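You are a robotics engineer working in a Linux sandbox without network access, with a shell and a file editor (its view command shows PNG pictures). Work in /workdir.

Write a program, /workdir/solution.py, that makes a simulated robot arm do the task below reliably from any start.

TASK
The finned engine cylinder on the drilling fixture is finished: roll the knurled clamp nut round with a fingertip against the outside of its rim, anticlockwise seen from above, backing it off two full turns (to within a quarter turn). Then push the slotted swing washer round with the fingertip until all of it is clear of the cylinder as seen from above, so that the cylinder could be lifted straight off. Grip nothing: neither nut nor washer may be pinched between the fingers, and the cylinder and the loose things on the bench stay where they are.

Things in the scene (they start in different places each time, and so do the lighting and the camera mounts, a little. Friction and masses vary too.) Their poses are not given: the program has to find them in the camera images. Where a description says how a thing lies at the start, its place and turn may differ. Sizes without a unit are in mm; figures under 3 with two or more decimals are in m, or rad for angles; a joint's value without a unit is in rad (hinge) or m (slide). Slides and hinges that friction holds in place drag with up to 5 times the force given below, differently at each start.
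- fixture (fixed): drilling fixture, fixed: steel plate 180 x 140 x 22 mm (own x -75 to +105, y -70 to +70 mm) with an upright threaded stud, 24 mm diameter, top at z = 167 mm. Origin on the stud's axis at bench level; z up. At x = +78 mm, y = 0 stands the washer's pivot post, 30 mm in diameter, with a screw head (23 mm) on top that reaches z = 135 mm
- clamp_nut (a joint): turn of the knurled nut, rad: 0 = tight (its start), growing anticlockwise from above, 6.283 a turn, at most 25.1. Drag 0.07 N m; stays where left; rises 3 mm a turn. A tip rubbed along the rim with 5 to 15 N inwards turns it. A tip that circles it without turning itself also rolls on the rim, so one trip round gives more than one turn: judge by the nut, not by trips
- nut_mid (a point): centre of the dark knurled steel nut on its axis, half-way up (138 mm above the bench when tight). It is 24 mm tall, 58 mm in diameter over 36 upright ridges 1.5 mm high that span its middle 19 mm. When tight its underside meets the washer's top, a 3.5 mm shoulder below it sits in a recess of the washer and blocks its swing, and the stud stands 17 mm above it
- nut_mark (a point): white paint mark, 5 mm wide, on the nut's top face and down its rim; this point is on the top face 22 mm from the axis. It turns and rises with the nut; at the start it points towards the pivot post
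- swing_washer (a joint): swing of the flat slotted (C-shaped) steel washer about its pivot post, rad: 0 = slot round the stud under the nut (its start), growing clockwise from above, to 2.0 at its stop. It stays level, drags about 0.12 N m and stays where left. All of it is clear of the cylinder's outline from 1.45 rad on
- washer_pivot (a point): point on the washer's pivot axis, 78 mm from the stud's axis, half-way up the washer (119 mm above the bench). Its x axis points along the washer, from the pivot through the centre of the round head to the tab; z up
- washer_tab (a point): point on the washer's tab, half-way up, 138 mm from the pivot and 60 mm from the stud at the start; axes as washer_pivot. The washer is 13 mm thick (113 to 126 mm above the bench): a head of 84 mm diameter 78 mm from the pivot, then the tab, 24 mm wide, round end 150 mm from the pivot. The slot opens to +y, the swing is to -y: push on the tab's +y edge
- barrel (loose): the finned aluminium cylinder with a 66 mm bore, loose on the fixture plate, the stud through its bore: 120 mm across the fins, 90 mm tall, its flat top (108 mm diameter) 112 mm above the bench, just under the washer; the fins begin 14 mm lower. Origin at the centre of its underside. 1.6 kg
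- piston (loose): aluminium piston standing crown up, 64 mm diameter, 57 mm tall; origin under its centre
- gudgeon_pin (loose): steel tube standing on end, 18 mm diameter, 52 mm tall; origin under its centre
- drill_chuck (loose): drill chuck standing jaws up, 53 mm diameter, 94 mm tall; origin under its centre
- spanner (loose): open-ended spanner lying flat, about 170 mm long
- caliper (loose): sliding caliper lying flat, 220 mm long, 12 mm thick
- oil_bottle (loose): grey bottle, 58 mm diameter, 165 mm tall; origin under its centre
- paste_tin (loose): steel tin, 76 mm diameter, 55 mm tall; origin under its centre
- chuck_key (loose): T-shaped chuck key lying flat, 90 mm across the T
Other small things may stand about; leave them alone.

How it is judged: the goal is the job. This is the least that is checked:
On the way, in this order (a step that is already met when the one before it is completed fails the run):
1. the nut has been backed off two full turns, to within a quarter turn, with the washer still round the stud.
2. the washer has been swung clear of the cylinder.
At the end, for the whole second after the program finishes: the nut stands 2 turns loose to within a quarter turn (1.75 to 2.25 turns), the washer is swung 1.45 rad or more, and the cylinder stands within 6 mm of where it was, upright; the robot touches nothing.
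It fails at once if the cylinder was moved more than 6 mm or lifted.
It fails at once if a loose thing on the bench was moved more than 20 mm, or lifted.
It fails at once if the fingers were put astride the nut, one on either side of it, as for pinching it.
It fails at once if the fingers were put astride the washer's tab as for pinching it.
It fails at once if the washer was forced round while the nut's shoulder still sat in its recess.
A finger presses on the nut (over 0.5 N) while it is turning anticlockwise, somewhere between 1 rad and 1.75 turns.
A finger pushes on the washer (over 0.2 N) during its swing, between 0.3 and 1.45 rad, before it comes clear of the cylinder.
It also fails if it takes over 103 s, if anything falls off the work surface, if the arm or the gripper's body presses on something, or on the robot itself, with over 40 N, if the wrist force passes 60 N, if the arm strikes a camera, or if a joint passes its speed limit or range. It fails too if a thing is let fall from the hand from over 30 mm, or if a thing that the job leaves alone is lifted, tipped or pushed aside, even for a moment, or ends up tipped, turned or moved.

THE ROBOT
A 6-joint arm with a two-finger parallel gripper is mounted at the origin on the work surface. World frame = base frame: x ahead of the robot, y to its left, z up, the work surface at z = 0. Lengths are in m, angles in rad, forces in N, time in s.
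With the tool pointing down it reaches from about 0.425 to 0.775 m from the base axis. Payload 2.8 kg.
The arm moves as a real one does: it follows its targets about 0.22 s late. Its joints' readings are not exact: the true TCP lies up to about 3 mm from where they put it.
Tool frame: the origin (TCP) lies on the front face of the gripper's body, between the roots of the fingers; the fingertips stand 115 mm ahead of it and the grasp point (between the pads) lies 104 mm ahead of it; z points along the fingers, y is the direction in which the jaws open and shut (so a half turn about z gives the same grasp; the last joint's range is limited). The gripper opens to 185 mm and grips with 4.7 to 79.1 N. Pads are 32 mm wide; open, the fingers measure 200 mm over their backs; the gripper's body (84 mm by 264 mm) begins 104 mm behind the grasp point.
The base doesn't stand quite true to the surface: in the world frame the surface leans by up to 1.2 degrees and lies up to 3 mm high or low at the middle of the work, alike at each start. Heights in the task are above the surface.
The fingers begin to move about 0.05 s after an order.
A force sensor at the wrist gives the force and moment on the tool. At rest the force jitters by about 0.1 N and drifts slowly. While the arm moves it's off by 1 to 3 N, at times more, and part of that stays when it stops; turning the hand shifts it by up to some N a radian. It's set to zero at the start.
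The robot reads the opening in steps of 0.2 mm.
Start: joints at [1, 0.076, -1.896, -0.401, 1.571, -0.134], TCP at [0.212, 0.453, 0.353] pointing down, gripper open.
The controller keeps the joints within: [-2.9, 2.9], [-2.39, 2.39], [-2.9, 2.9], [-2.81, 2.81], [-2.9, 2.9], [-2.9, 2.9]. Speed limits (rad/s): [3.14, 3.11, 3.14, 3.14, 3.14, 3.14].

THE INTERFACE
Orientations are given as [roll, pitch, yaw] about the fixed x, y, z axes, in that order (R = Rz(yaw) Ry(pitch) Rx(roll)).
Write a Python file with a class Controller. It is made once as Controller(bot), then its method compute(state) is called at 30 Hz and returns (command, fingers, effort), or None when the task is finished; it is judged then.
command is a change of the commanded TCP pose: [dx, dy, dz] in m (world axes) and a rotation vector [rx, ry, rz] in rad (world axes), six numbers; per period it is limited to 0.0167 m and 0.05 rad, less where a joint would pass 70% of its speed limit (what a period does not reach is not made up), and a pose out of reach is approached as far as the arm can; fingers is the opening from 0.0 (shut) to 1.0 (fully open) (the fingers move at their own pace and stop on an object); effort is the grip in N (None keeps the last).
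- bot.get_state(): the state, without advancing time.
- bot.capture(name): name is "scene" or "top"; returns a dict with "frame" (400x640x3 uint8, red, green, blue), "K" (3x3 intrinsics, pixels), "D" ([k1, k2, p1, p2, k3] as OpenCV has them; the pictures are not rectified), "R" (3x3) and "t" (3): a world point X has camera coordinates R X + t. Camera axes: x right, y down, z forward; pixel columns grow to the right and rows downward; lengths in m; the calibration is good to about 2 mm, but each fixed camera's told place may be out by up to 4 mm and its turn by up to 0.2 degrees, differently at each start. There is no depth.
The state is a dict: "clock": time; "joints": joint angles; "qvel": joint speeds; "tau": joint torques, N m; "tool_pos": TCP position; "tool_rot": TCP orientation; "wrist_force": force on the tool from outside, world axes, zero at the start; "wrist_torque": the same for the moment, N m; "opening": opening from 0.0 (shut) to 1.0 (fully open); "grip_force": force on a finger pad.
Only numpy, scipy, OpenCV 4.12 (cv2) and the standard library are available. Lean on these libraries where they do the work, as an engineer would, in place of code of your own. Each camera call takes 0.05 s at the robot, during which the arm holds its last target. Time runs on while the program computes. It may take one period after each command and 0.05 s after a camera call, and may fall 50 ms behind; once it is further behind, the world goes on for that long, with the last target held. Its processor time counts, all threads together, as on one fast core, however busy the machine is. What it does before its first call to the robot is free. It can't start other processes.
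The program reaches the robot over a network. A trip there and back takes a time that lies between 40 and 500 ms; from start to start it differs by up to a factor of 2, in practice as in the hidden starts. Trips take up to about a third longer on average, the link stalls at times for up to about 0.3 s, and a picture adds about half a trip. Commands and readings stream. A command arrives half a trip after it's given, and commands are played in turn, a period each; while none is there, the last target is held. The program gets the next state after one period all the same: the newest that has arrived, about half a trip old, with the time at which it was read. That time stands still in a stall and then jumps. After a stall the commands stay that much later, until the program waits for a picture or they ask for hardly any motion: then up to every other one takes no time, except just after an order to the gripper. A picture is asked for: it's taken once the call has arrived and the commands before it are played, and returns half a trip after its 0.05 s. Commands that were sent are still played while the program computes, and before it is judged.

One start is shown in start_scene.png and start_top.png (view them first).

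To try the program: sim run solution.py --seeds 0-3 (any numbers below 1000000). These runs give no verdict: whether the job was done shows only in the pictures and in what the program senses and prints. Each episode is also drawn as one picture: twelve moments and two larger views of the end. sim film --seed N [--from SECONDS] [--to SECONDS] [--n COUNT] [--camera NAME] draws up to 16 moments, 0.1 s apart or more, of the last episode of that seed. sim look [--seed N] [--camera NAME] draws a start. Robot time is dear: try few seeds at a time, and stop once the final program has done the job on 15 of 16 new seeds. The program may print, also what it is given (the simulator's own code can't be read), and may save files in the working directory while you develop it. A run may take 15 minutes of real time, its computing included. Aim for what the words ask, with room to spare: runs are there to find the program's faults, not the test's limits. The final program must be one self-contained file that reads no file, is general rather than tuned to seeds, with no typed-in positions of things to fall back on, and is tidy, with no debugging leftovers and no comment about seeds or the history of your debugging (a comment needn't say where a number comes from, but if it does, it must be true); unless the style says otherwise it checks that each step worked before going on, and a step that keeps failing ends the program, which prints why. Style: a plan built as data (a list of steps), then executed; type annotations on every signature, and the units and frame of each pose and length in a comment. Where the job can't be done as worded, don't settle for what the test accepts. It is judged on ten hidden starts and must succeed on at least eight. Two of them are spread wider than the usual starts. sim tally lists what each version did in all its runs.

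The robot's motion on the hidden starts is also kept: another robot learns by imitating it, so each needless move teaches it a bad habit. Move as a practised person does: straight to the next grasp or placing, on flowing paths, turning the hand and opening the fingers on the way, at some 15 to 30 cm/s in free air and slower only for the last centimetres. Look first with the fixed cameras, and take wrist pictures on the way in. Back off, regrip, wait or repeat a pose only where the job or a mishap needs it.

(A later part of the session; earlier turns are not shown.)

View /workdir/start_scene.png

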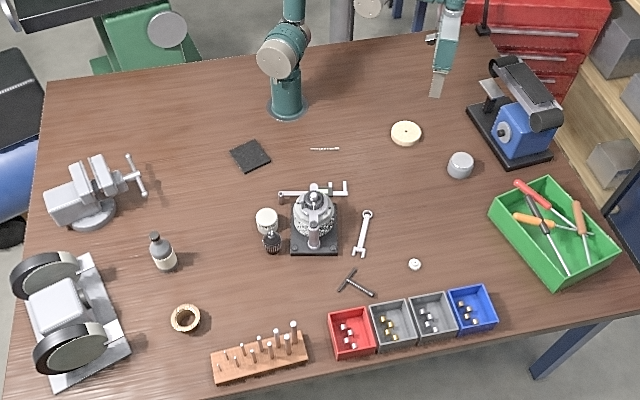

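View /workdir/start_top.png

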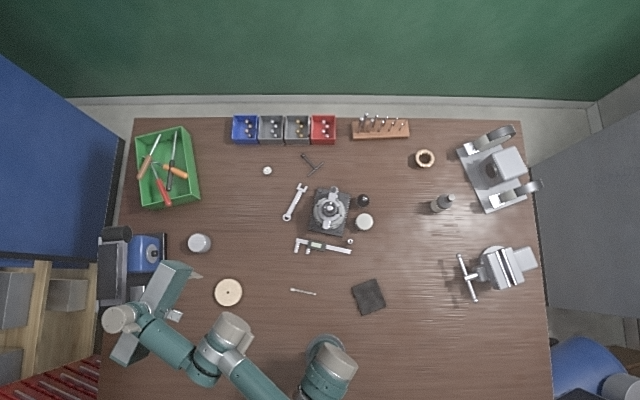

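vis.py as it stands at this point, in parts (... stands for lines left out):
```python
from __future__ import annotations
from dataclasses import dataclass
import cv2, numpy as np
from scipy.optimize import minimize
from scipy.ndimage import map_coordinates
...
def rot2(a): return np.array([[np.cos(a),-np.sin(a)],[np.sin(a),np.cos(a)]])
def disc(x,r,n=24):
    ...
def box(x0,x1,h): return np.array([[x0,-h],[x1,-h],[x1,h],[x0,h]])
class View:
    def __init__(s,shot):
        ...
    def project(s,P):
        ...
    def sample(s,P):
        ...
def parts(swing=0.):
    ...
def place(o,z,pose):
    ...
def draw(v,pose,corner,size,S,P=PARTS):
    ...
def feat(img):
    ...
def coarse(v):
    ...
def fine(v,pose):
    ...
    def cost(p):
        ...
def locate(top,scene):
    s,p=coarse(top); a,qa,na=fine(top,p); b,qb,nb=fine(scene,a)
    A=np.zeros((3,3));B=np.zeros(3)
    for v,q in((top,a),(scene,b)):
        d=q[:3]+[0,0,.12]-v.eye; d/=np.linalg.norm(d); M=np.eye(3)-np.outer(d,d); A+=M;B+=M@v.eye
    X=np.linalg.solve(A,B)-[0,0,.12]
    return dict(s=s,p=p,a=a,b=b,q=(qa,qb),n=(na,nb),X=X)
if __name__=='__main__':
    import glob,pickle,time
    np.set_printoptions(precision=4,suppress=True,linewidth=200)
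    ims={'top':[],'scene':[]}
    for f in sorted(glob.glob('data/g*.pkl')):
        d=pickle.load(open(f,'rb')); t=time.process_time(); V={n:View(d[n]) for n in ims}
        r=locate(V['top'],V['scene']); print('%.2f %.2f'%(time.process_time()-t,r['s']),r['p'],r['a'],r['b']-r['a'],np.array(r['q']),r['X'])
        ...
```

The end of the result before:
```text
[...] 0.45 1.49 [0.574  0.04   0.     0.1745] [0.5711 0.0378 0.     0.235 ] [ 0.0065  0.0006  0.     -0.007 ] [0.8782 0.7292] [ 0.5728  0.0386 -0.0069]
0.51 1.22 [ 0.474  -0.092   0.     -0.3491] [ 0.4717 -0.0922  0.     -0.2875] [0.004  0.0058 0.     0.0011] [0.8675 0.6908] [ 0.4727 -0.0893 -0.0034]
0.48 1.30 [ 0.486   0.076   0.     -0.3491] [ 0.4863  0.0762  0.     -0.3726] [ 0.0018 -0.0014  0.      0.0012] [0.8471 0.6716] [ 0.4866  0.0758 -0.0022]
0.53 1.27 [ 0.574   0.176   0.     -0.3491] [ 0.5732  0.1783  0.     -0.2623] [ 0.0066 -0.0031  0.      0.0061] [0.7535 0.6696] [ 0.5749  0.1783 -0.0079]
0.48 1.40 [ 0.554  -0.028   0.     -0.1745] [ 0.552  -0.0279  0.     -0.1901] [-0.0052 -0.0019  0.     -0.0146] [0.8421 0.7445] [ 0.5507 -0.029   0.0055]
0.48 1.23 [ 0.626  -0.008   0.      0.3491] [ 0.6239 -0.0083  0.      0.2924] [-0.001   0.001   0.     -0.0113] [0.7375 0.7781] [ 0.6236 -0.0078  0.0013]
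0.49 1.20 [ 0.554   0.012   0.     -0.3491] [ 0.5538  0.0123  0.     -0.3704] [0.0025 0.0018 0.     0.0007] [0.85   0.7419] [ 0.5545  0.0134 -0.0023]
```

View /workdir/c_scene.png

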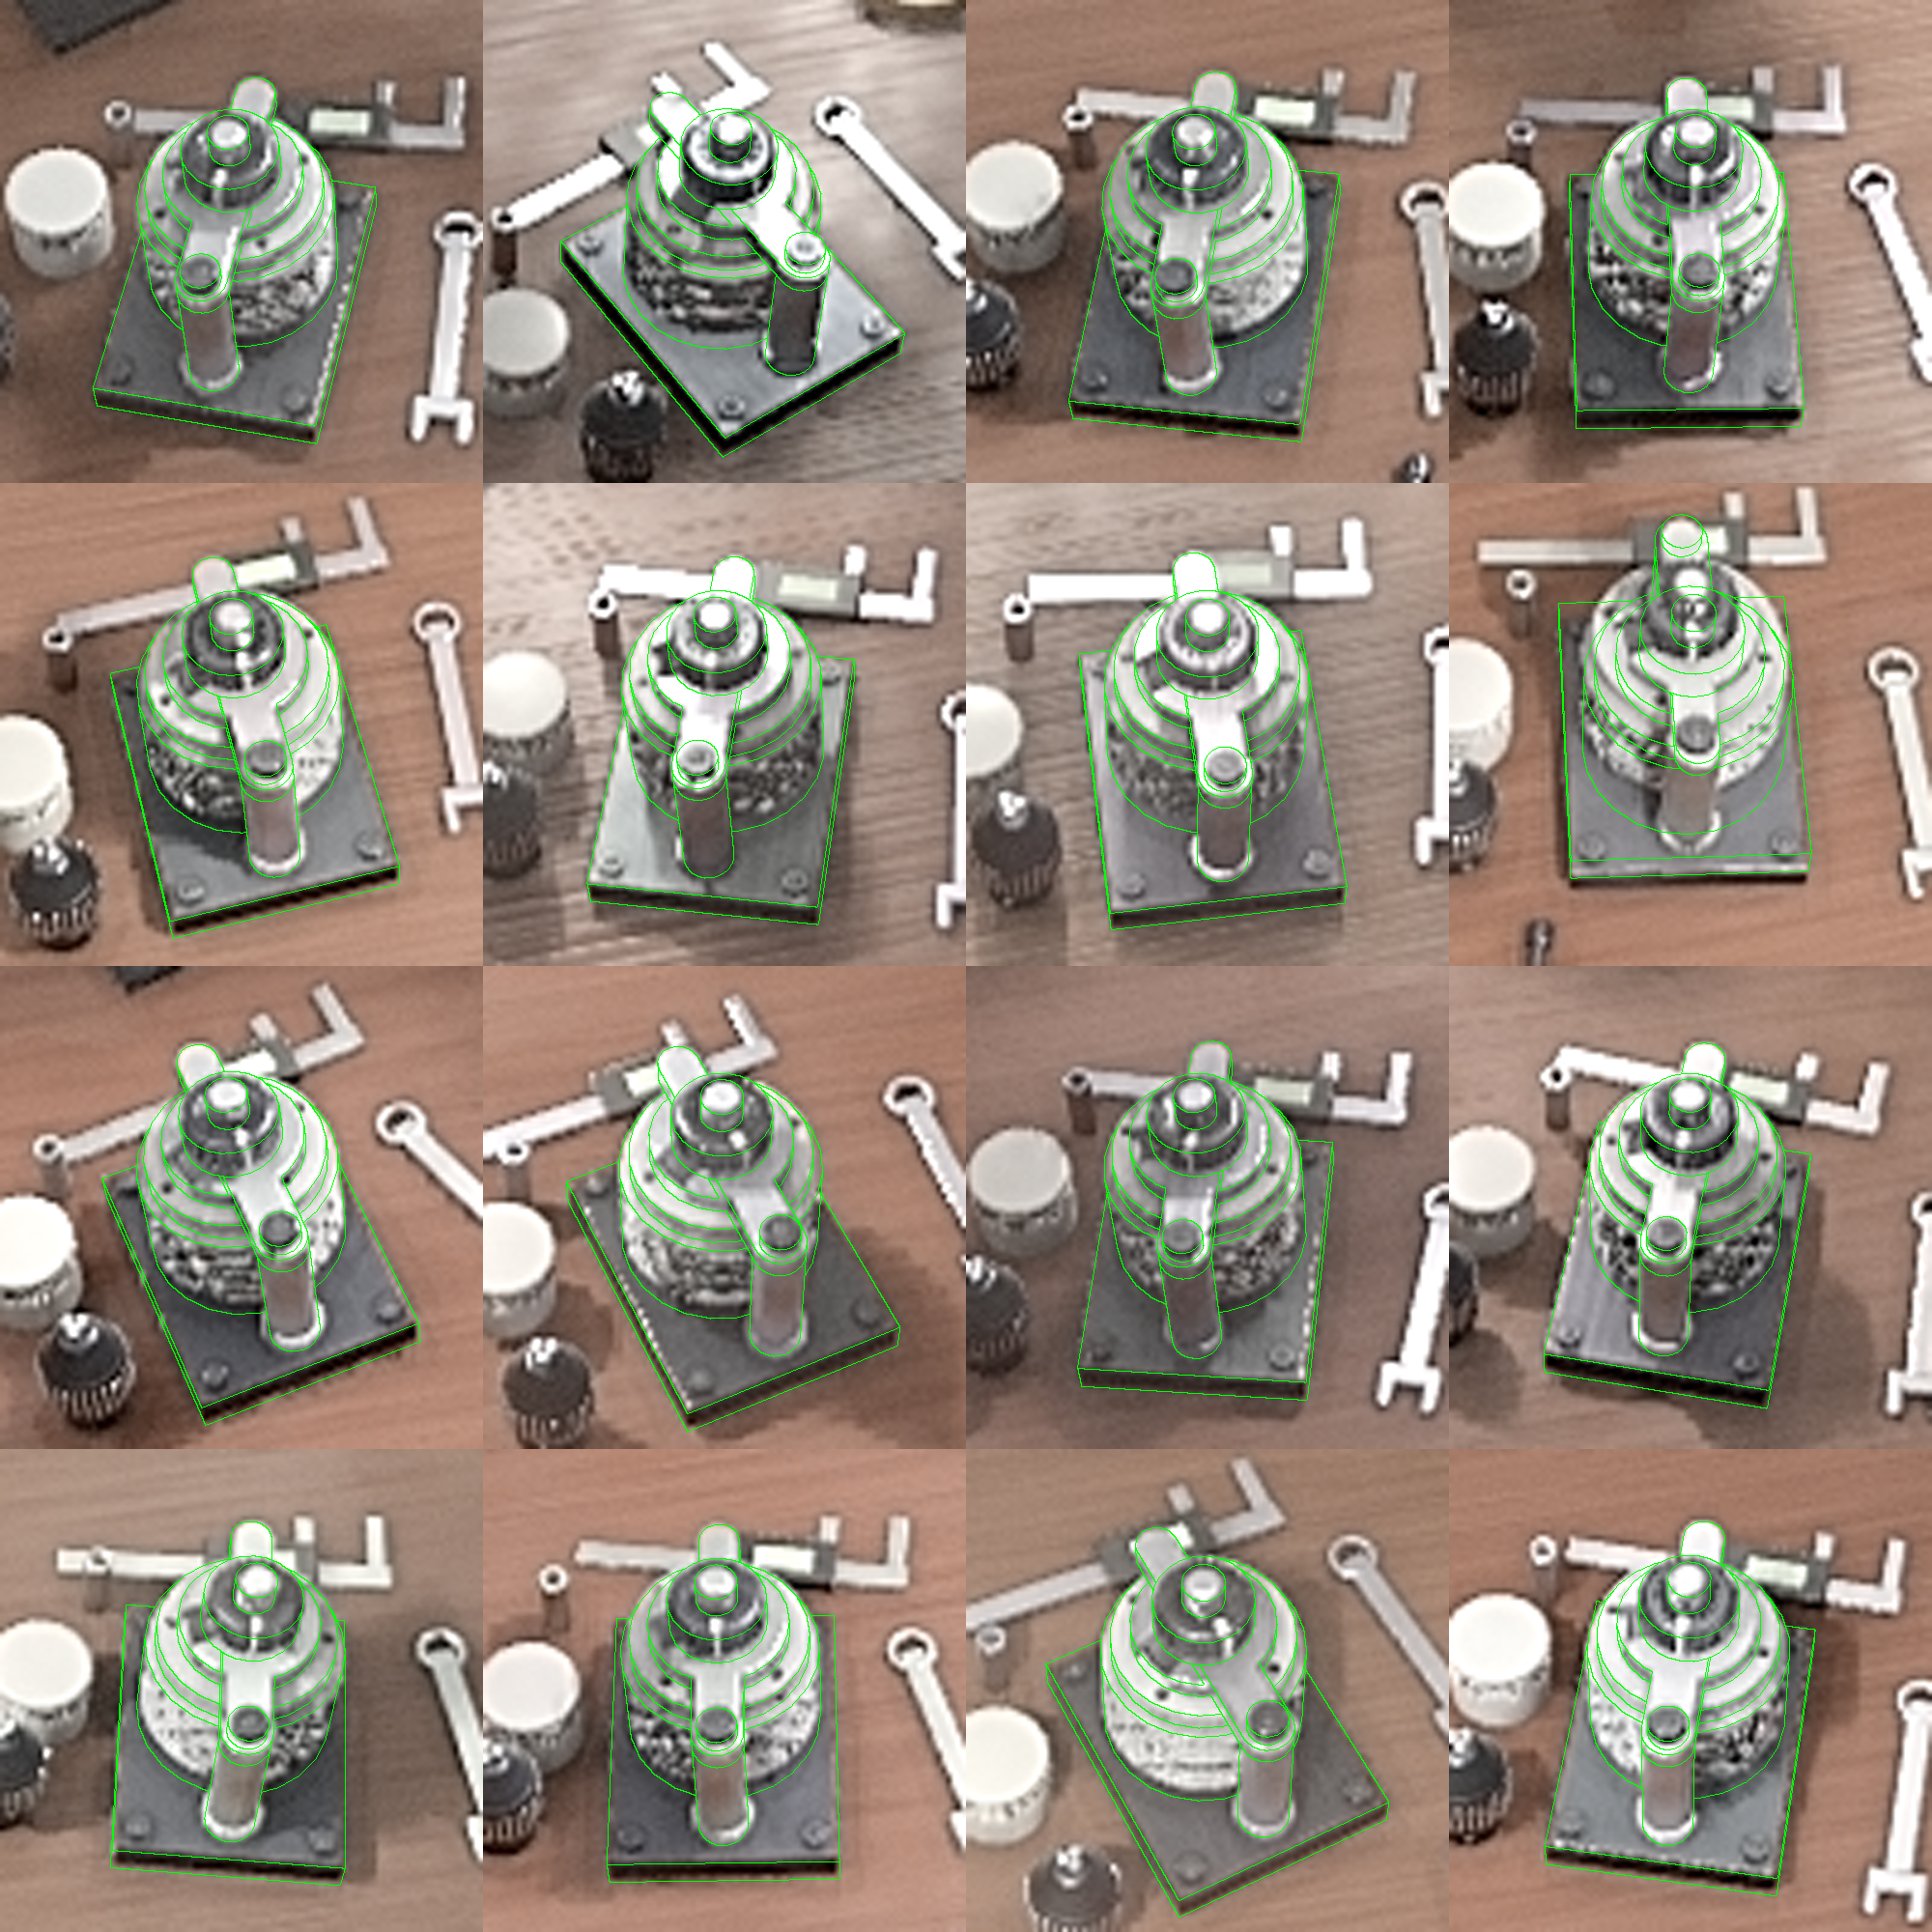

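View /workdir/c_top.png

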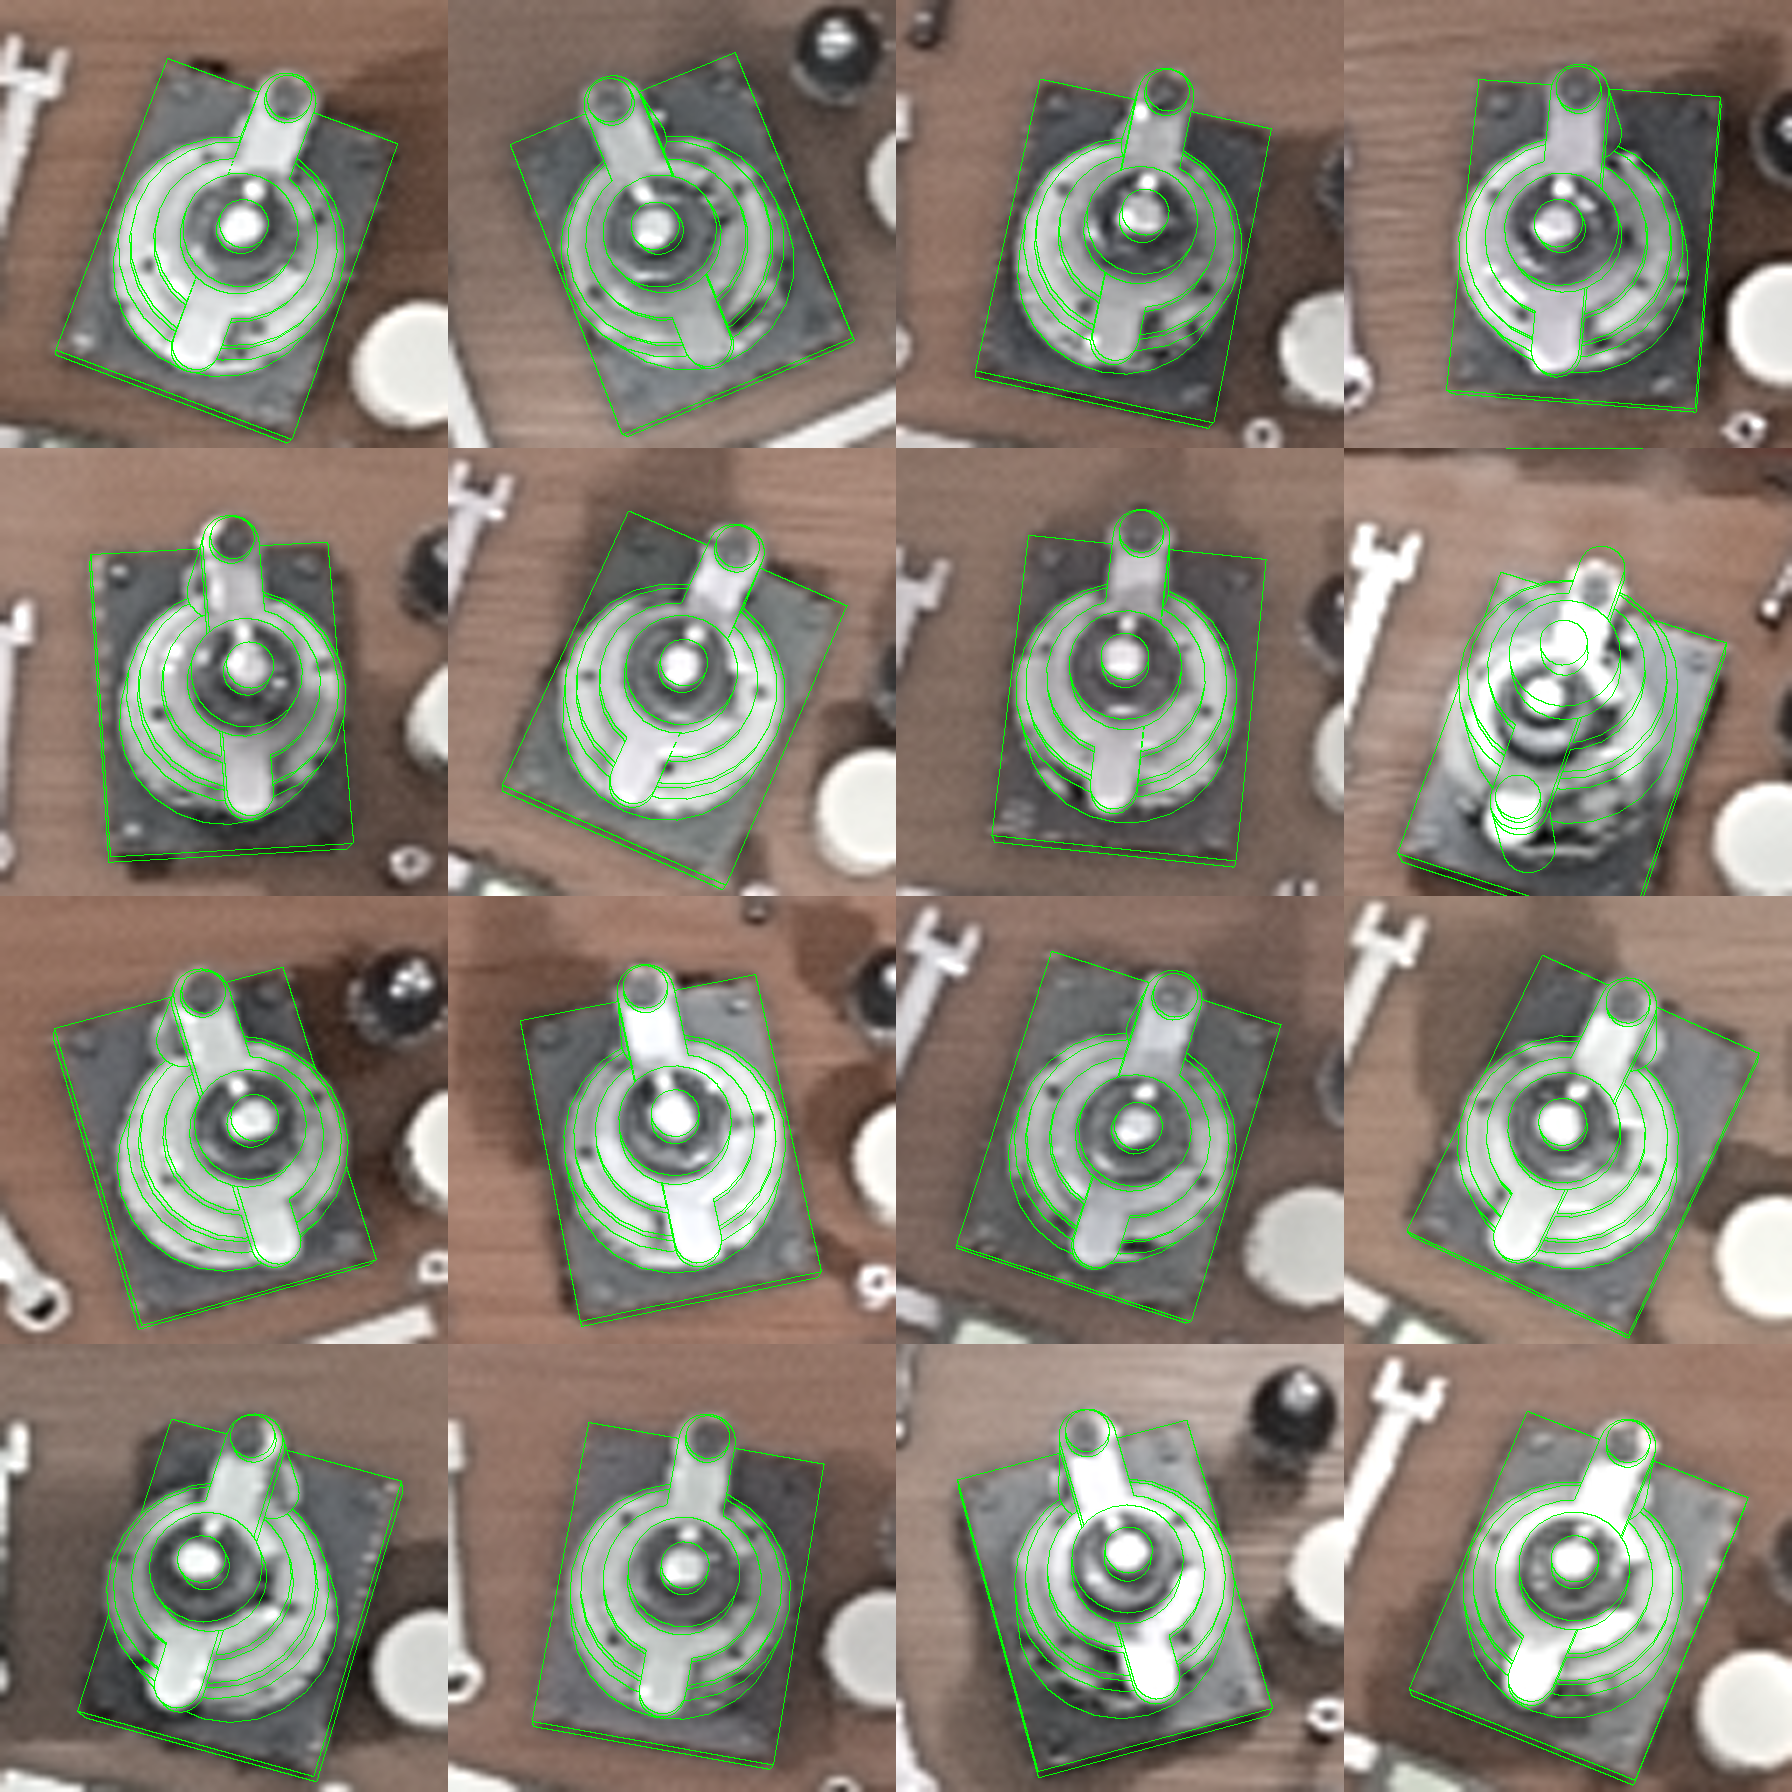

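```bash
cd /workdir; python3 - <<'E'
s=open('vis.py').read().split("if __name__")[0]
s=s.replace("    s,p=coarse(top); a,qa,na=fine(top,p); b,qb,nb=fine(scene,a)\n","""    s,p=coarse(top); p2=p+[0,0,0,np.pi]; p2[:2]+=.03*np.array([np.cos(p[3]),np.sin(p[3])])
    a,qa,na=max((fine(top,q) for q in(p,p2)),key=lambda r:r[1]); b,qb,nb=fine(scene,a); a[3]=(a[3]+np.pi)%(2*np.pi)-np.pi
""")
open('visl.py','w').write(s)
E
cat > base.py <<'E'
import pickle,time
from scipy.spatial.transform import Rotation as Rot
class Base:
    def __init__(s,bot):
        s.bot=bot; s.log=[]; s.pics=[]; s.tag=''
        s.first={n:bot.capture(n) for n in('top','scene')}
        s.r=locate(View(s.first['top']),View(s.first['scene']))
        s.st=bot.get_state(); s.p=np.array(s.st['tool_pos']); s.R=Rot.from_euler('xyz',s.st['tool_rot']); s.yaw=s.st['tool_rot'][2]
        s.g=s.run(); s.f0=np.zeros(3)
    def compute(s,st):
        s.st=st
        try: p,yaw=next(s.g)
        except StopIteration:
            fn=f'/workdir/data/{s.name}{time.time_ns()}.pkl'; print(fn)
            pickle.dump(dict(log=s.log,pics=s.pics,first=s.first,r=s.r),open(fn,'wb')); return None
        p=np.array(p)+[0,0,.115]; R=Rot.from_euler('xyz',[np.pi,0,yaw])
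        c=np.r_[p-s.p,(R*s.R.inv()).as_rotvec()]; s.p=p; s.R=R; s.yaw=yaw
        s.log.append(dict(st,cmd=p.copy(),cyaw=yaw,tag=s.tag))
        return c,0.,40.
    @property
    def tip(s): return s.p-[0,0,.115]
    @property
    def F(s): return s.st['wrist_force']-s.f0
    def go(s,p,T,yaw=None):
        a=s.tip; y0=s.yaw; yaw=y0 if yaw is None else yaw; n=int(T*30)
        for i in range(1,n+1):
            u=i/n; u=u*u*(3-2*u); yield a+(np.array(p)-a)*u,y0+(yaw-y0)*u
    def wait(s,T):
        for i in range(int(T*30)): yield s.tip,s.yaw
    def pic(s,n='scene'): s.pics.append(dict(s.bot.capture(n),name=n,i=len(s.log),tag=s.tag))
    def probe(s,d,v,fmax,dist):
        d=np.array(d,float)
        for i in range(int(dist/v*30)):
            if -s.F@d>fmax: return True
            yield s.tip+d*v/30,s.yaw
E
cat > e1_.py <<'E'
class Controller(Base):
    name='e1_'
    def run(s):
        c=s.r['a'][:3].copy(); c[:2]=s.r['X'][:2]; print(s.r)
        yield from s.go(c+[0,0,.20],3,0.)
        yield from s.go(c+[0,0,.177],.7); yield from s.wait(.6); s.f0=s.st['wrist_force']; s.pic(); s.pic('top')
        s.tag='z'; yield from s.probe([0,0,-1],.004,4,.022); yield from s.wait(.7)
        z=s.st['tool_pos'][2]-.115-.167; print('z',z,s.F); c[2]=z
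        s.tag=''; yield from s.go(c+[0,0,.18],.5)
        for d,r in(((-1,0,0),.045),((0,1,0),.0365),((1,0,0),.045),((0,-1,0),.0365)):
            d=np.array(d); s.tag=''
            yield from s.go(c+d*(r+.012)+[0,0,.18],.8); yield from s.go(c+d*(r+.011)+[0,0,.139],.7); yield from s.wait(.5); s.f0=s.st['wrist_force']
            s.tag=f'r{d}'; yield from s.probe(-d,.005,9,.022); yield from s.wait(.7)
            print(d,s.st['tool_pos']-c,s.p-c,s.F); s.pic(); s.tag=''
            yield from s.go(c+d*(r+.012)+[0,0,.139],.4); yield from s.go(c+d*(r+.012)+[0,0,.18],.5)
        s.tag='reach'; yield from s.go([.36,0,.18],2); yield from s.go([.36,0,.12],1);yield from s.wait(.6); print(s.st); s.pic()
E
cat visl.py base.py e1_.py > e1.py; sim run e1.py --seeds 0
```

```text
seed 0: ran (43.68 s, 0.54 s of it while the program computed)
  peaks (forces smoothed over 0.04 s; joint_speed as a share of its limit): {'wrist_N': 41.74, 'joint_speed': 0.24}
  printed:
    {'s': np.float32(1.2954434), 'p': array([ 0.502     , -0.096     ,  0.        , -0.34906585]), 'a': array([ 0.49908582, -0.09486765,  0.        , -0.39026584]), 'b': array([ 0.4861438 , -0.09314398,  0.        , -0.39544398]), 'q': (np.float64(0.870094706255072), np.float64(0.7944142211221497)), 'n': (46, 57), 'X': array([ 0.49650444, -0.09361175,  0.01469865])}
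    z -0.0024739647971875056 [-26.3100681    7.71820169  31.23994078]
    [-1  0  0] [-0.04736061 -0.00034949  0.25434767] [-0.04583333  0.          0.254     ] [-31.95168263   3.43081815  26.03039644]
    [0 1 0] [0.00046133 0.03340167 0.25487572] [0.         0.03016667 0.254     ] [-2.53673563 14.27992629  5.71771435]
    [1 0 0] [0.03982673 0.00037935 0.25571006] [0.038 0.    0.254] [ 24.75874198  -3.23867701 -16.81423723]
    [ 0 -1  0] [-2.51557077e-04 -3.83416506e-02  2.55067909e-01] [ 0.         -0.03566667  0.254     ] [  2.46928759 -14.00043159  -5.53647477]
    {'clock': 41.9333, 'joints': array([-0.18632531, -0.0529608 , -2.57810088, -0.95674984,  1.57105826,
           -0.18596609]), 'qvel': array([-8.87382328e-05,  1.39430386e-02, -9.11372098e-03, -2.65152694e-02,
            4.82298964e-04, -1.00164232e-03]), 'tau': array([ 5.68032944, -3.1611112 ,  7.18796228, -8.1568717 , -0.89769545,
            0.67171878]), 'tool_pos': array([3.60156032e-01, 1.47104606e-04, 2.36449263e-01]), 'tool_rot': array([ 3.14140520e+00, -2.41303704e-03, -3.58682073e-04]), 'wrist_force': array([ 0.46405476, -0.345702  ,  0.24273713]), 'wrist_torque': array([-0.02026392, -0.01526364,  0.00395553]), 'grip_force': 0.0, 'opening': 0.0025138151479033484}
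    /workdir/data/e1_1799223977302466639.pkl
seed 0 drawn, picture: /workdir/pics/film_17_0.png
1 run
```

```bash
cd /workdir; python3 -c "import matplotlib; print(matplotlib.__version__)"; cat > a1.py <<'E'
import pickle,glob,numpy as np,cv2
from visl import *
np.set_printoptions(precision=2,suppress=True,linewidth=200)
d=pickle.load(open(sorted(glob.glob('data/e1_*'))[-1],'rb'));L=d['log']
c=np.r_[d['r']['X'][:2],.115]
for t in dict.fromkeys(l['tag'] for l in L):
    if t in('','reach'):continue
    print(t)
    q=[l for l in L if l['tag']==t]
    for l in q[-50::3]: print('%.3f'%l['clock'],(l['cmd']-c)*1e3,(l['tool_pos']-c)*1e3,l['wrist_force'],l['wrist_torque'],(Rotv:=l['tool_rot']*1e3)[1:],'%.4f'%l['opening'])
r=[]
for p in d['pics']:
    v=View(p);u=v.project(c+[0,0,.06] if p['tag']!='reach' else np.array([.36,0,.2])).astype(int)
    r.append(cv2.resize(p['frame'][max(0,u[1]-60):u[1]+60,u[0]-60:u[0]+60,::-1],(480,480),interpolation=cv2.INTER_CUBIC))
r.append(r[0]*0)
cv2.imwrite('c.png',np.vstack([np.hstack(r[:4]),np.hstack(r[4:8])]))
E
python3 a1.py
```

View /workdir/c.png

View /workdir/pics/film_17_0.png

```text
z
8.892 [  0.    0.  165.8] [  0.15   0.25 168.37] [ 0.33 -0.39  0.18] [-0.01 -0.02 -0.01] [-1.95  0.02] 0.0025
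8.992 [  0.    0.  165.4] [  0.15   0.25 167.98] [ 0.35 -0.48  0.32] [-0.01 -0.02  0.  ] [-1.95  0.01] 0.0025
9.092 [  0.   0. 165.] [  0.15   0.25 167.57] [ 0.12 -0.5   0.25] [-0.02 -0.01 -0.01] [-1.95  0.02] 0.0025
9.192 [  0.    0.  164.6] [  0.15   0.25 167.17] [ 0.31 -0.63  0.19] [-0.02 -0.02 -0.01] [-1.94  0.02] 0.0025
9.292 [  0.    0.  164.2] [  0.15   0.25 166.78] [ 0.49 -0.46  0.08] [-0.02 -0.02 -0.01] [-1.95  0.02] 0.0025
9.392 [  0.    0.  163.8] [  0.15   0.25 166.37] [ 0.23 -0.31  0.24] [-0.02 -0.02 -0.01] [-1.95  0.02] 0.0025
9.492 [  0.    0.  163.4] [  0.15   0.25 165.97] [ 0.29 -0.46  0.11] [-0.03 -0.02  0.  ] [-1.94  0.02] 0.0025
9.592 [  0.   0. 163.] [  0.15   0.25 165.58] [ 0.57 -0.49  0.19] [-0.02 -0.01 -0.01] [-1.95  0.02] 0.0025
9.692 [  0.    0.  162.6] [  0.15   0.25 165.18] [ 0.48 -0.45  0.13] [-0.02 -0.01 -0.01] [-1.95  0.02] 0.0025
9.792 [  0.    0.  162.2] [  0.15   0.25 164.78] [ 0.28 -0.45  0.1 ] [-0.03 -0.02 -0.01] [-1.95  0.02] 0.0025
9.892 [  0.     0.   162.07] [  0.15   0.26 164.59] [-7.24  1.69  9.26] [ 0.52  1.9  -0.05] [-2.26  0.02] 0.0025
9.992 [  0.     0.   162.07] [  0.11   0.27 164.57] [-12.01   3.28  14.9 ] [ 0.87  3.14 -0.06] [-2.78  0.03] 0.0025
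10.092 [  0.     0.   162.07] [  0.06   0.29 164.56] [-17.06   4.69  20.9 ] [ 1.24  4.46 -0.08] [-3.33  0.03] 0.0025
10.192 [  0.     0.   162.07] [  0.02   0.31 164.54] [-21.2    6.16  26.  ] [ 1.56  5.56 -0.09] [-3.79  0.04] 0.0025
10.292 [  0.     0.   162.07] [ -0.     0.31 164.53] [-23.78   6.59  28.75] [ 1.74  6.19 -0.08] [-4.06  0.05] 0.0025
10.392 [  0.     0.   162.07] [ -0.01   0.32 164.53] [-25.03   7.13  30.04] [ 1.84  6.53 -0.09] [-4.2   0.04] 0.0025
10.492 [  0.     0.   162.07] [ -0.02   0.32 164.53] [-25.69   7.15  30.84] [ 1.88  6.68 -0.1 ] [-4.26  0.05] 0.0025
r[-1  0  0]
14.125 [-50.5    0.   136.53] [-52.83  -0.65 137.33] [ 0.23 -0.15  0.04] [-0.01 -0.01  0.  ] [-2.76 -1.6 ] 0.0025
14.225 [-50.     0.   136.53] [-52.09  -0.38 137.54] [ 0.34 -0.08 -0.02] [-0.01 -0.01 -0.01] [-3.41 -1.  ] 0.0025
14.325 [-49.5    0.   136.53] [-51.4   -0.16 137.7 ] [ 0.31 -0.2  -0.06] [-0.02 -0.01 -0.01] [-3.92 -0.49] 0.0025
14.425 [-49.     0.   136.53] [-50.85   0.01 137.7 ] [ 0.24 -0.4  -0.15] [-0.02 -0.02 -0.  ] [-3.78 -0.17] 0.0025
14.525 [-48.5    0.   136.53] [-50.46   0.15 137.52] [ 0.25 -0.38  0.18] [-0.02 -0.01 -0.01] [-2.95 -0.01] 0.0025
14.625 [-48.     0.   136.53] [-50.01   0.2  137.44] [ 0.23 -0.61 -0.13] [-0.02 -0.01 -0.  ] [-2.57  0.05] 0.0025
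14.725 [-47.5    0.   136.53] [-49.53   0.23 137.39] [ 0.2  -0.53 -0.04] [-0.02 -0.01 -0.  ] [-2.34  0.06] 0.0025
14.825 [-47.     0.   136.53] [-49.05   0.24 137.36] [ 0.19 -0.32  0.  ] [-0.02 -0.02  0.  ] [-2.19  0.05] 0.0025
14.925 [-46.5    0.   136.53] [-48.57   0.24 137.34] [ 0.13 -0.58 -0.07] [-0.01  0.06 -0.02] [-2.08  0.03] 0.0025
15.025 [-46.     0.   136.53] [-48.27   0.22 137.2 ] [-5.82 -0.26  4.57] [-0.    1.41 -0.04] [-1.45 -0.17] 0.0025
15.125 [-45.83   0.   136.53] [-48.05   0.18 137.1 ] [-11.93   1.12   9.78] [ 0.29  2.82 -0.06] [-0.79 -0.36] 0.0025
15.225 [-45.83   0.   136.53] [-47.84   0.08 137.03] [-16.45   1.27  13.63] [ 0.29  3.91 -0.08] [-0.   -0.51] 0.0025
15.325 [-45.83   0.   136.53] [-47.64  -0.13 136.97] [-22.38   1.71  18.38] [ 0.4   5.29 -0.08] [ 0.83 -0.72] 0.0025
15.425 [-45.83   0.   136.53] [-47.49  -0.26 136.91] [-27.2    2.32  22.86] [ 0.56  6.45 -0.08] [ 1.54 -0.84] 0.0025
15.525 [-45.83   0.   136.53] [-47.42  -0.31 136.89] [-29.91   2.65  24.69] [ 0.63  7.04 -0.06] [ 1.92 -0.9 ] 0.0025
15.625 [-45.83   0.   136.53] [-47.38  -0.33 136.88] [-30.73   2.94  25.6 ] [ 0.68  7.29 -0.07] [ 2.1  -0.94] 0.0025
15.725 [-45.83   0.   136.53] [-47.37  -0.35 136.88] [-31.29   2.82  26.06] [ 0.68  7.41 -0.07] [ 2.19 -0.96] 0.0025
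r[0 1 0]
21.542 [  0.    34.83 136.53] [  0.27  37.3  137.49] [0.22 0.01 0.12] [-0.   -0.02  0.  ] [-2.84  0.  ] 0.0025
21.642 [  0.    34.33 136.53] [  0.3   36.79 137.52] [ 0.47  0.11 -0.19] [-0.01 -0.02 -0.01] [-2.94  0.  ] 0.0025
21.742 [  0.    33.83 136.53] [  0.31  36.29 137.54] [ 0.42 -0.06 -0.09] [-0.01 -0.02 -0.01] [-3.02  0.  ] 0.0025
21.842 [  0.    33.33 136.53] [  0.33  35.78 137.55] [0.72 0.07 0.09] [-0.   -0.01 -0.01] [-3.09  0.  ] 0.0025
21.942 [  0.    32.83 136.53] [  0.34  35.28 137.57] [0.49 0.11 0.23] [-0.01 -0.02 -0.01] [-3.16  0.01] 0.0025
22.042 [  0.    32.33 136.53] [  0.31  34.79 137.53] [ 0.34 -0.03  0.15] [-0.   -0.01 -0.01] [-2.92  0.  ] 0.0025
22.142 [  0.    31.83 136.53] [  0.25  34.41 137.44] [0.79 2.19 0.69] [ 0.53 -0.05 -0.01] [-2.51  0.15] 0.0025
22.242 [  0.    31.33 136.53] [  0.26  34.27 137.43] [0.48 4.72 1.39] [ 1.15 -0.05 -0.02] [-2.42  0.77] 0.0025
22.342 [  0.    30.83 136.53] [  0.28  34.14 137.41] [0.14 6.43 2.21] [ 1.54  0.09 -0.03] [-2.45  1.27] 0.0025
22.442 [  0.    30.33 136.53] [  0.29  34.   137.4 ] [-0.7   7.87  3.13] [ 1.89  0.28 -0.03] [-2.57  1.65] 0.0025
22.542 [  0.    30.17 136.53] [  0.31  33.87 137.38] [-1.39  9.1   4.05] [ 2.23  0.46 -0.05] [-2.68  2.05] 0.0025
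22.642 [  0.    30.17 136.53] [  0.32  33.73 137.37] [-2.28 10.55  5.01] [ 2.57  0.64 -0.06] [-2.79  2.44] 0.0025
22.742 [  0.    30.17 136.53] [  0.36  33.6  137.39] [-2.15 11.8   5.43] [ 2.9   0.64 -0.05] [-3.02  2.85] 0.0025
22.842 [  0.    30.17 136.53] [  0.41  33.49 137.39] [-2.   12.95  5.51] [ 3.14  0.65 -0.06] [-3.22  3.21] 0.0025
22.942 [  0.    30.17 136.53] [  0.44  33.43 137.4 ] [-2.12 13.5   5.76] [ 3.26  0.64 -0.06] [-3.33  3.47] 0.0025
23.042 [  0.    30.17 136.53] [  0.45  33.41 137.4 ] [-2.03 13.63  5.78] [ 3.31  0.64 -0.06] [-3.36  3.62] 0.0025
23.142 [  0.    30.17 136.53] [  0.46  33.4  137.4 ] [-2.14 13.76  5.69] [ 3.33  0.65 -0.06] [-3.38  3.7 ] 0.0025
r[1 0 0]
29.092 [ 42.67   0.   136.53] [ 45.03   0.2  137.31] [ 0.67 -0.31  0.02] [-0.02 -0.03 -0.01] [-1.86  0.  ] 0.0025
29.192 [ 42.17   0.   136.53] [ 44.53   0.2  137.31] [ 0.45 -0.55  0.11] [-0.02 -0.02 -0.01] [-1.85  0.01] 0.0025
29.292 [ 41.67   0.   136.53] [ 44.03   0.2  137.31] [ 0.51 -0.5  -0.01] [-0.02 -0.02 -0.01] [-1.86  0.  ] 0.0025
29.392 [ 41.17   0.   136.53] [ 43.53   0.2  137.31] [ 0.39 -0.23 -0.15] [-0.02 -0.02 -0.01] [-1.86  0.  ] 0.0025
29.492 [ 40.67   0.   136.53] [ 43.03   0.2  137.31] [ 0.51 -0.13 -0.03] [-0.02 -0.02 -0.  ] [-1.86  0.01] 0.0025
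29.592 [ 40.17   0.   136.53] [ 42.53   0.2  137.31] [ 0.24 -0.16 -0.05] [-0.02 -0.01 -0.01] [-1.85  0.01] 0.0025
29.692 [ 39.67   0.   136.53] [ 42.03   0.2  137.31] [ 0.57 -0.35 -0.32] [-0.02 -0.03 -0.01] [-1.85  0.01] 0.0025
29.792 [ 39.17   0.   136.53] [ 41.53   0.2  137.31] [ 0.44  0.02 -0.18] [-0.02 -0.02 -0.01] [-1.85  0.01] 0.0025
29.892 [ 38.67   0.   136.53] [ 41.17   0.22 137.45] [ 3.58 -0.41 -2.  ] [-0.08 -0.78  0.01] [-2.43  0.08] 0.0025
29.992 [ 38.17   0.   136.53] [ 40.91   0.22 137.6 ] [ 7.49 -0.95 -4.49] [-0.24 -1.81  0.04] [-3.23  0.15] 0.0025
30.092 [ 38.     0.   136.53] [ 40.66   0.23 137.75] [11.29 -1.93 -7.1 ] [-0.39 -2.78  0.06] [-4.09  0.23] 0.0025
30.150 [ 38.     0.   136.53] [ 40.52   0.23 137.83] [13.31 -2.32 -8.52] [-0.47 -3.35  0.08] [-4.59  0.28] 0.0025
30.150 [ 38.     0.   136.53] [ 40.52   0.23 137.83] [13.31 -2.32 -8.52] [-0.47 -3.35  0.08] [-4.59  0.28] 0.0025
30.392 [ 38.     0.   136.53] [ 40.     0.25 138.14] [ 22.33  -3.62 -15.07] [-0.79 -5.61  0.13] [-6.57  0.48] 0.0025
30.492 [ 38.     0.   136.53] [ 39.9    0.31 138.2 ] [ 23.94  -3.53 -15.94] [-0.79 -6.01  0.14] [-7.04  0.57] 0.0025
30.592 [ 38.     0.   136.53] [ 39.85   0.35 138.22] [ 24.7   -3.57 -16.51] [-0.79 -6.19  0.15] [-7.25  0.65] 0.0025
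30.692 [ 38.     0.   136.53] [ 39.83   0.37 138.23] [ 24.95  -3.79 -16.68] [-0.8  -6.27  0.14] [-7.35  0.69] 0.0025
r[ 0 -1  0]
35.417 [  0.   -40.33 136.53] [  0.07 -42.37 136.16] [ 0.32 -0.55 -0.13] [-0.03 -0.02 -0.  ] [0.36 0.06] 0.0025
35.517 [  0.   -39.83 136.53] [  0.06 -41.86 136.59] [ 0.42 -0.57  0.08] [-0.03 -0.01 -0.  ] [-0.34  0.06] 0.0025
35.617 [  0.   -39.33 136.53] [  0.07 -41.36 136.93] [ 0.17 -0.48 -0.15] [-0.02  0.   -0.01] [-0.94  0.05] 0.0025
35.717 [  0.   -38.83 136.53] [  0.18 -40.83 137.21] [ 0.35 -0.38 -0.02] [-0.01 -0.02 -0.01] [-1.88  0.03] 0.0025
35.817 [  0.   -38.33 136.53] [  0.16 -40.32 137.26] [ 0.24 -0.42 -0.03] [-0.02 -0.   -0.  ] [-1.92  0.02] 0.0025
35.917 [  0.   -37.83 136.53] [  0.15 -39.83 137.28] [ 0.15 -0.47  0.26] [-0.03 -0.01 -0.01] [-1.93  0.01] 0.0025
36.017 [  0.   -37.33 136.53] [  0.15 -39.38 137.31] [ 0.23 -2.04  0.05] [-0.38 -0.    0.01] [-1.97 -0.04] 0.0025
36.117 [  0.   -36.83 136.53] [  0.12 -39.22 137.37] [ 0.48 -4.55 -0.73] [-1.02 -0.06  0.  ] [-2.11 -0.6 ] 0.0025
36.217 [  0.   -36.33 136.53] [  0.09 -39.07 137.42] [ 0.82 -7.36 -1.62] [-1.71 -0.15  0.01] [-2.23 -1.18] 0.0025
36.317 [  0.   -35.83 136.53] [  0.05 -38.96 137.47] [ 1.74 -8.53 -2.66] [-2.03 -0.34  0.01] [-2.23 -1.74] 0.0025
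36.417 [  0.   -35.67 136.53] [  0.02 -38.82 137.52] [ 2.36 -9.8  -3.73] [-2.4  -0.55  0.01] [-2.16 -2.16] 0.0025
36.517 [  0.   -35.67 136.53] [ -0.02 -38.68 137.55] [  3.03 -11.45  -4.4 ] [-2.74 -0.65  0.01] [-2.   -2.57] 0.0025
36.617 [  0.   -35.67 136.53] [ -0.09 -38.54 137.57] [  2.74 -12.49  -4.54] [-3.06 -0.64  0.02] [-1.76 -2.98] 0.0025
36.717 [  0.   -35.67 136.53] [ -0.17 -38.43 137.58] [  2.7  -13.64  -4.91] [-3.31 -0.63  0.02] [-1.55 -3.34] 0.0025
36.817 [  0.   -35.67 136.53] [ -0.21 -38.38 137.59] [  2.86 -14.17  -5.07] [-3.43 -0.63  0.02] [-1.45 -3.61] 0.0025
36.917 [  0.   -35.67 136.53] [ -0.24 -38.35 137.59] [  2.84 -14.2   -4.98] [-3.47 -0.63  0.02] [-1.41 -3.76] 0.0025
37.017 [  0.   -35.67 136.53] [ -0.25 -38.34 137.6 ] [  2.85 -14.32  -5.03] [-3.48 -0.64  0.03] [-1.39 -3.85] 0.0025
Traceback (most recent call last):
  File "<string>", line 1, in <module>
    import matplotlib; print(matplotlib.__version__)
    ^^^^^^^^^^^^^^^^^
ModuleNotFoundError: No module named 'matplotlib'
```

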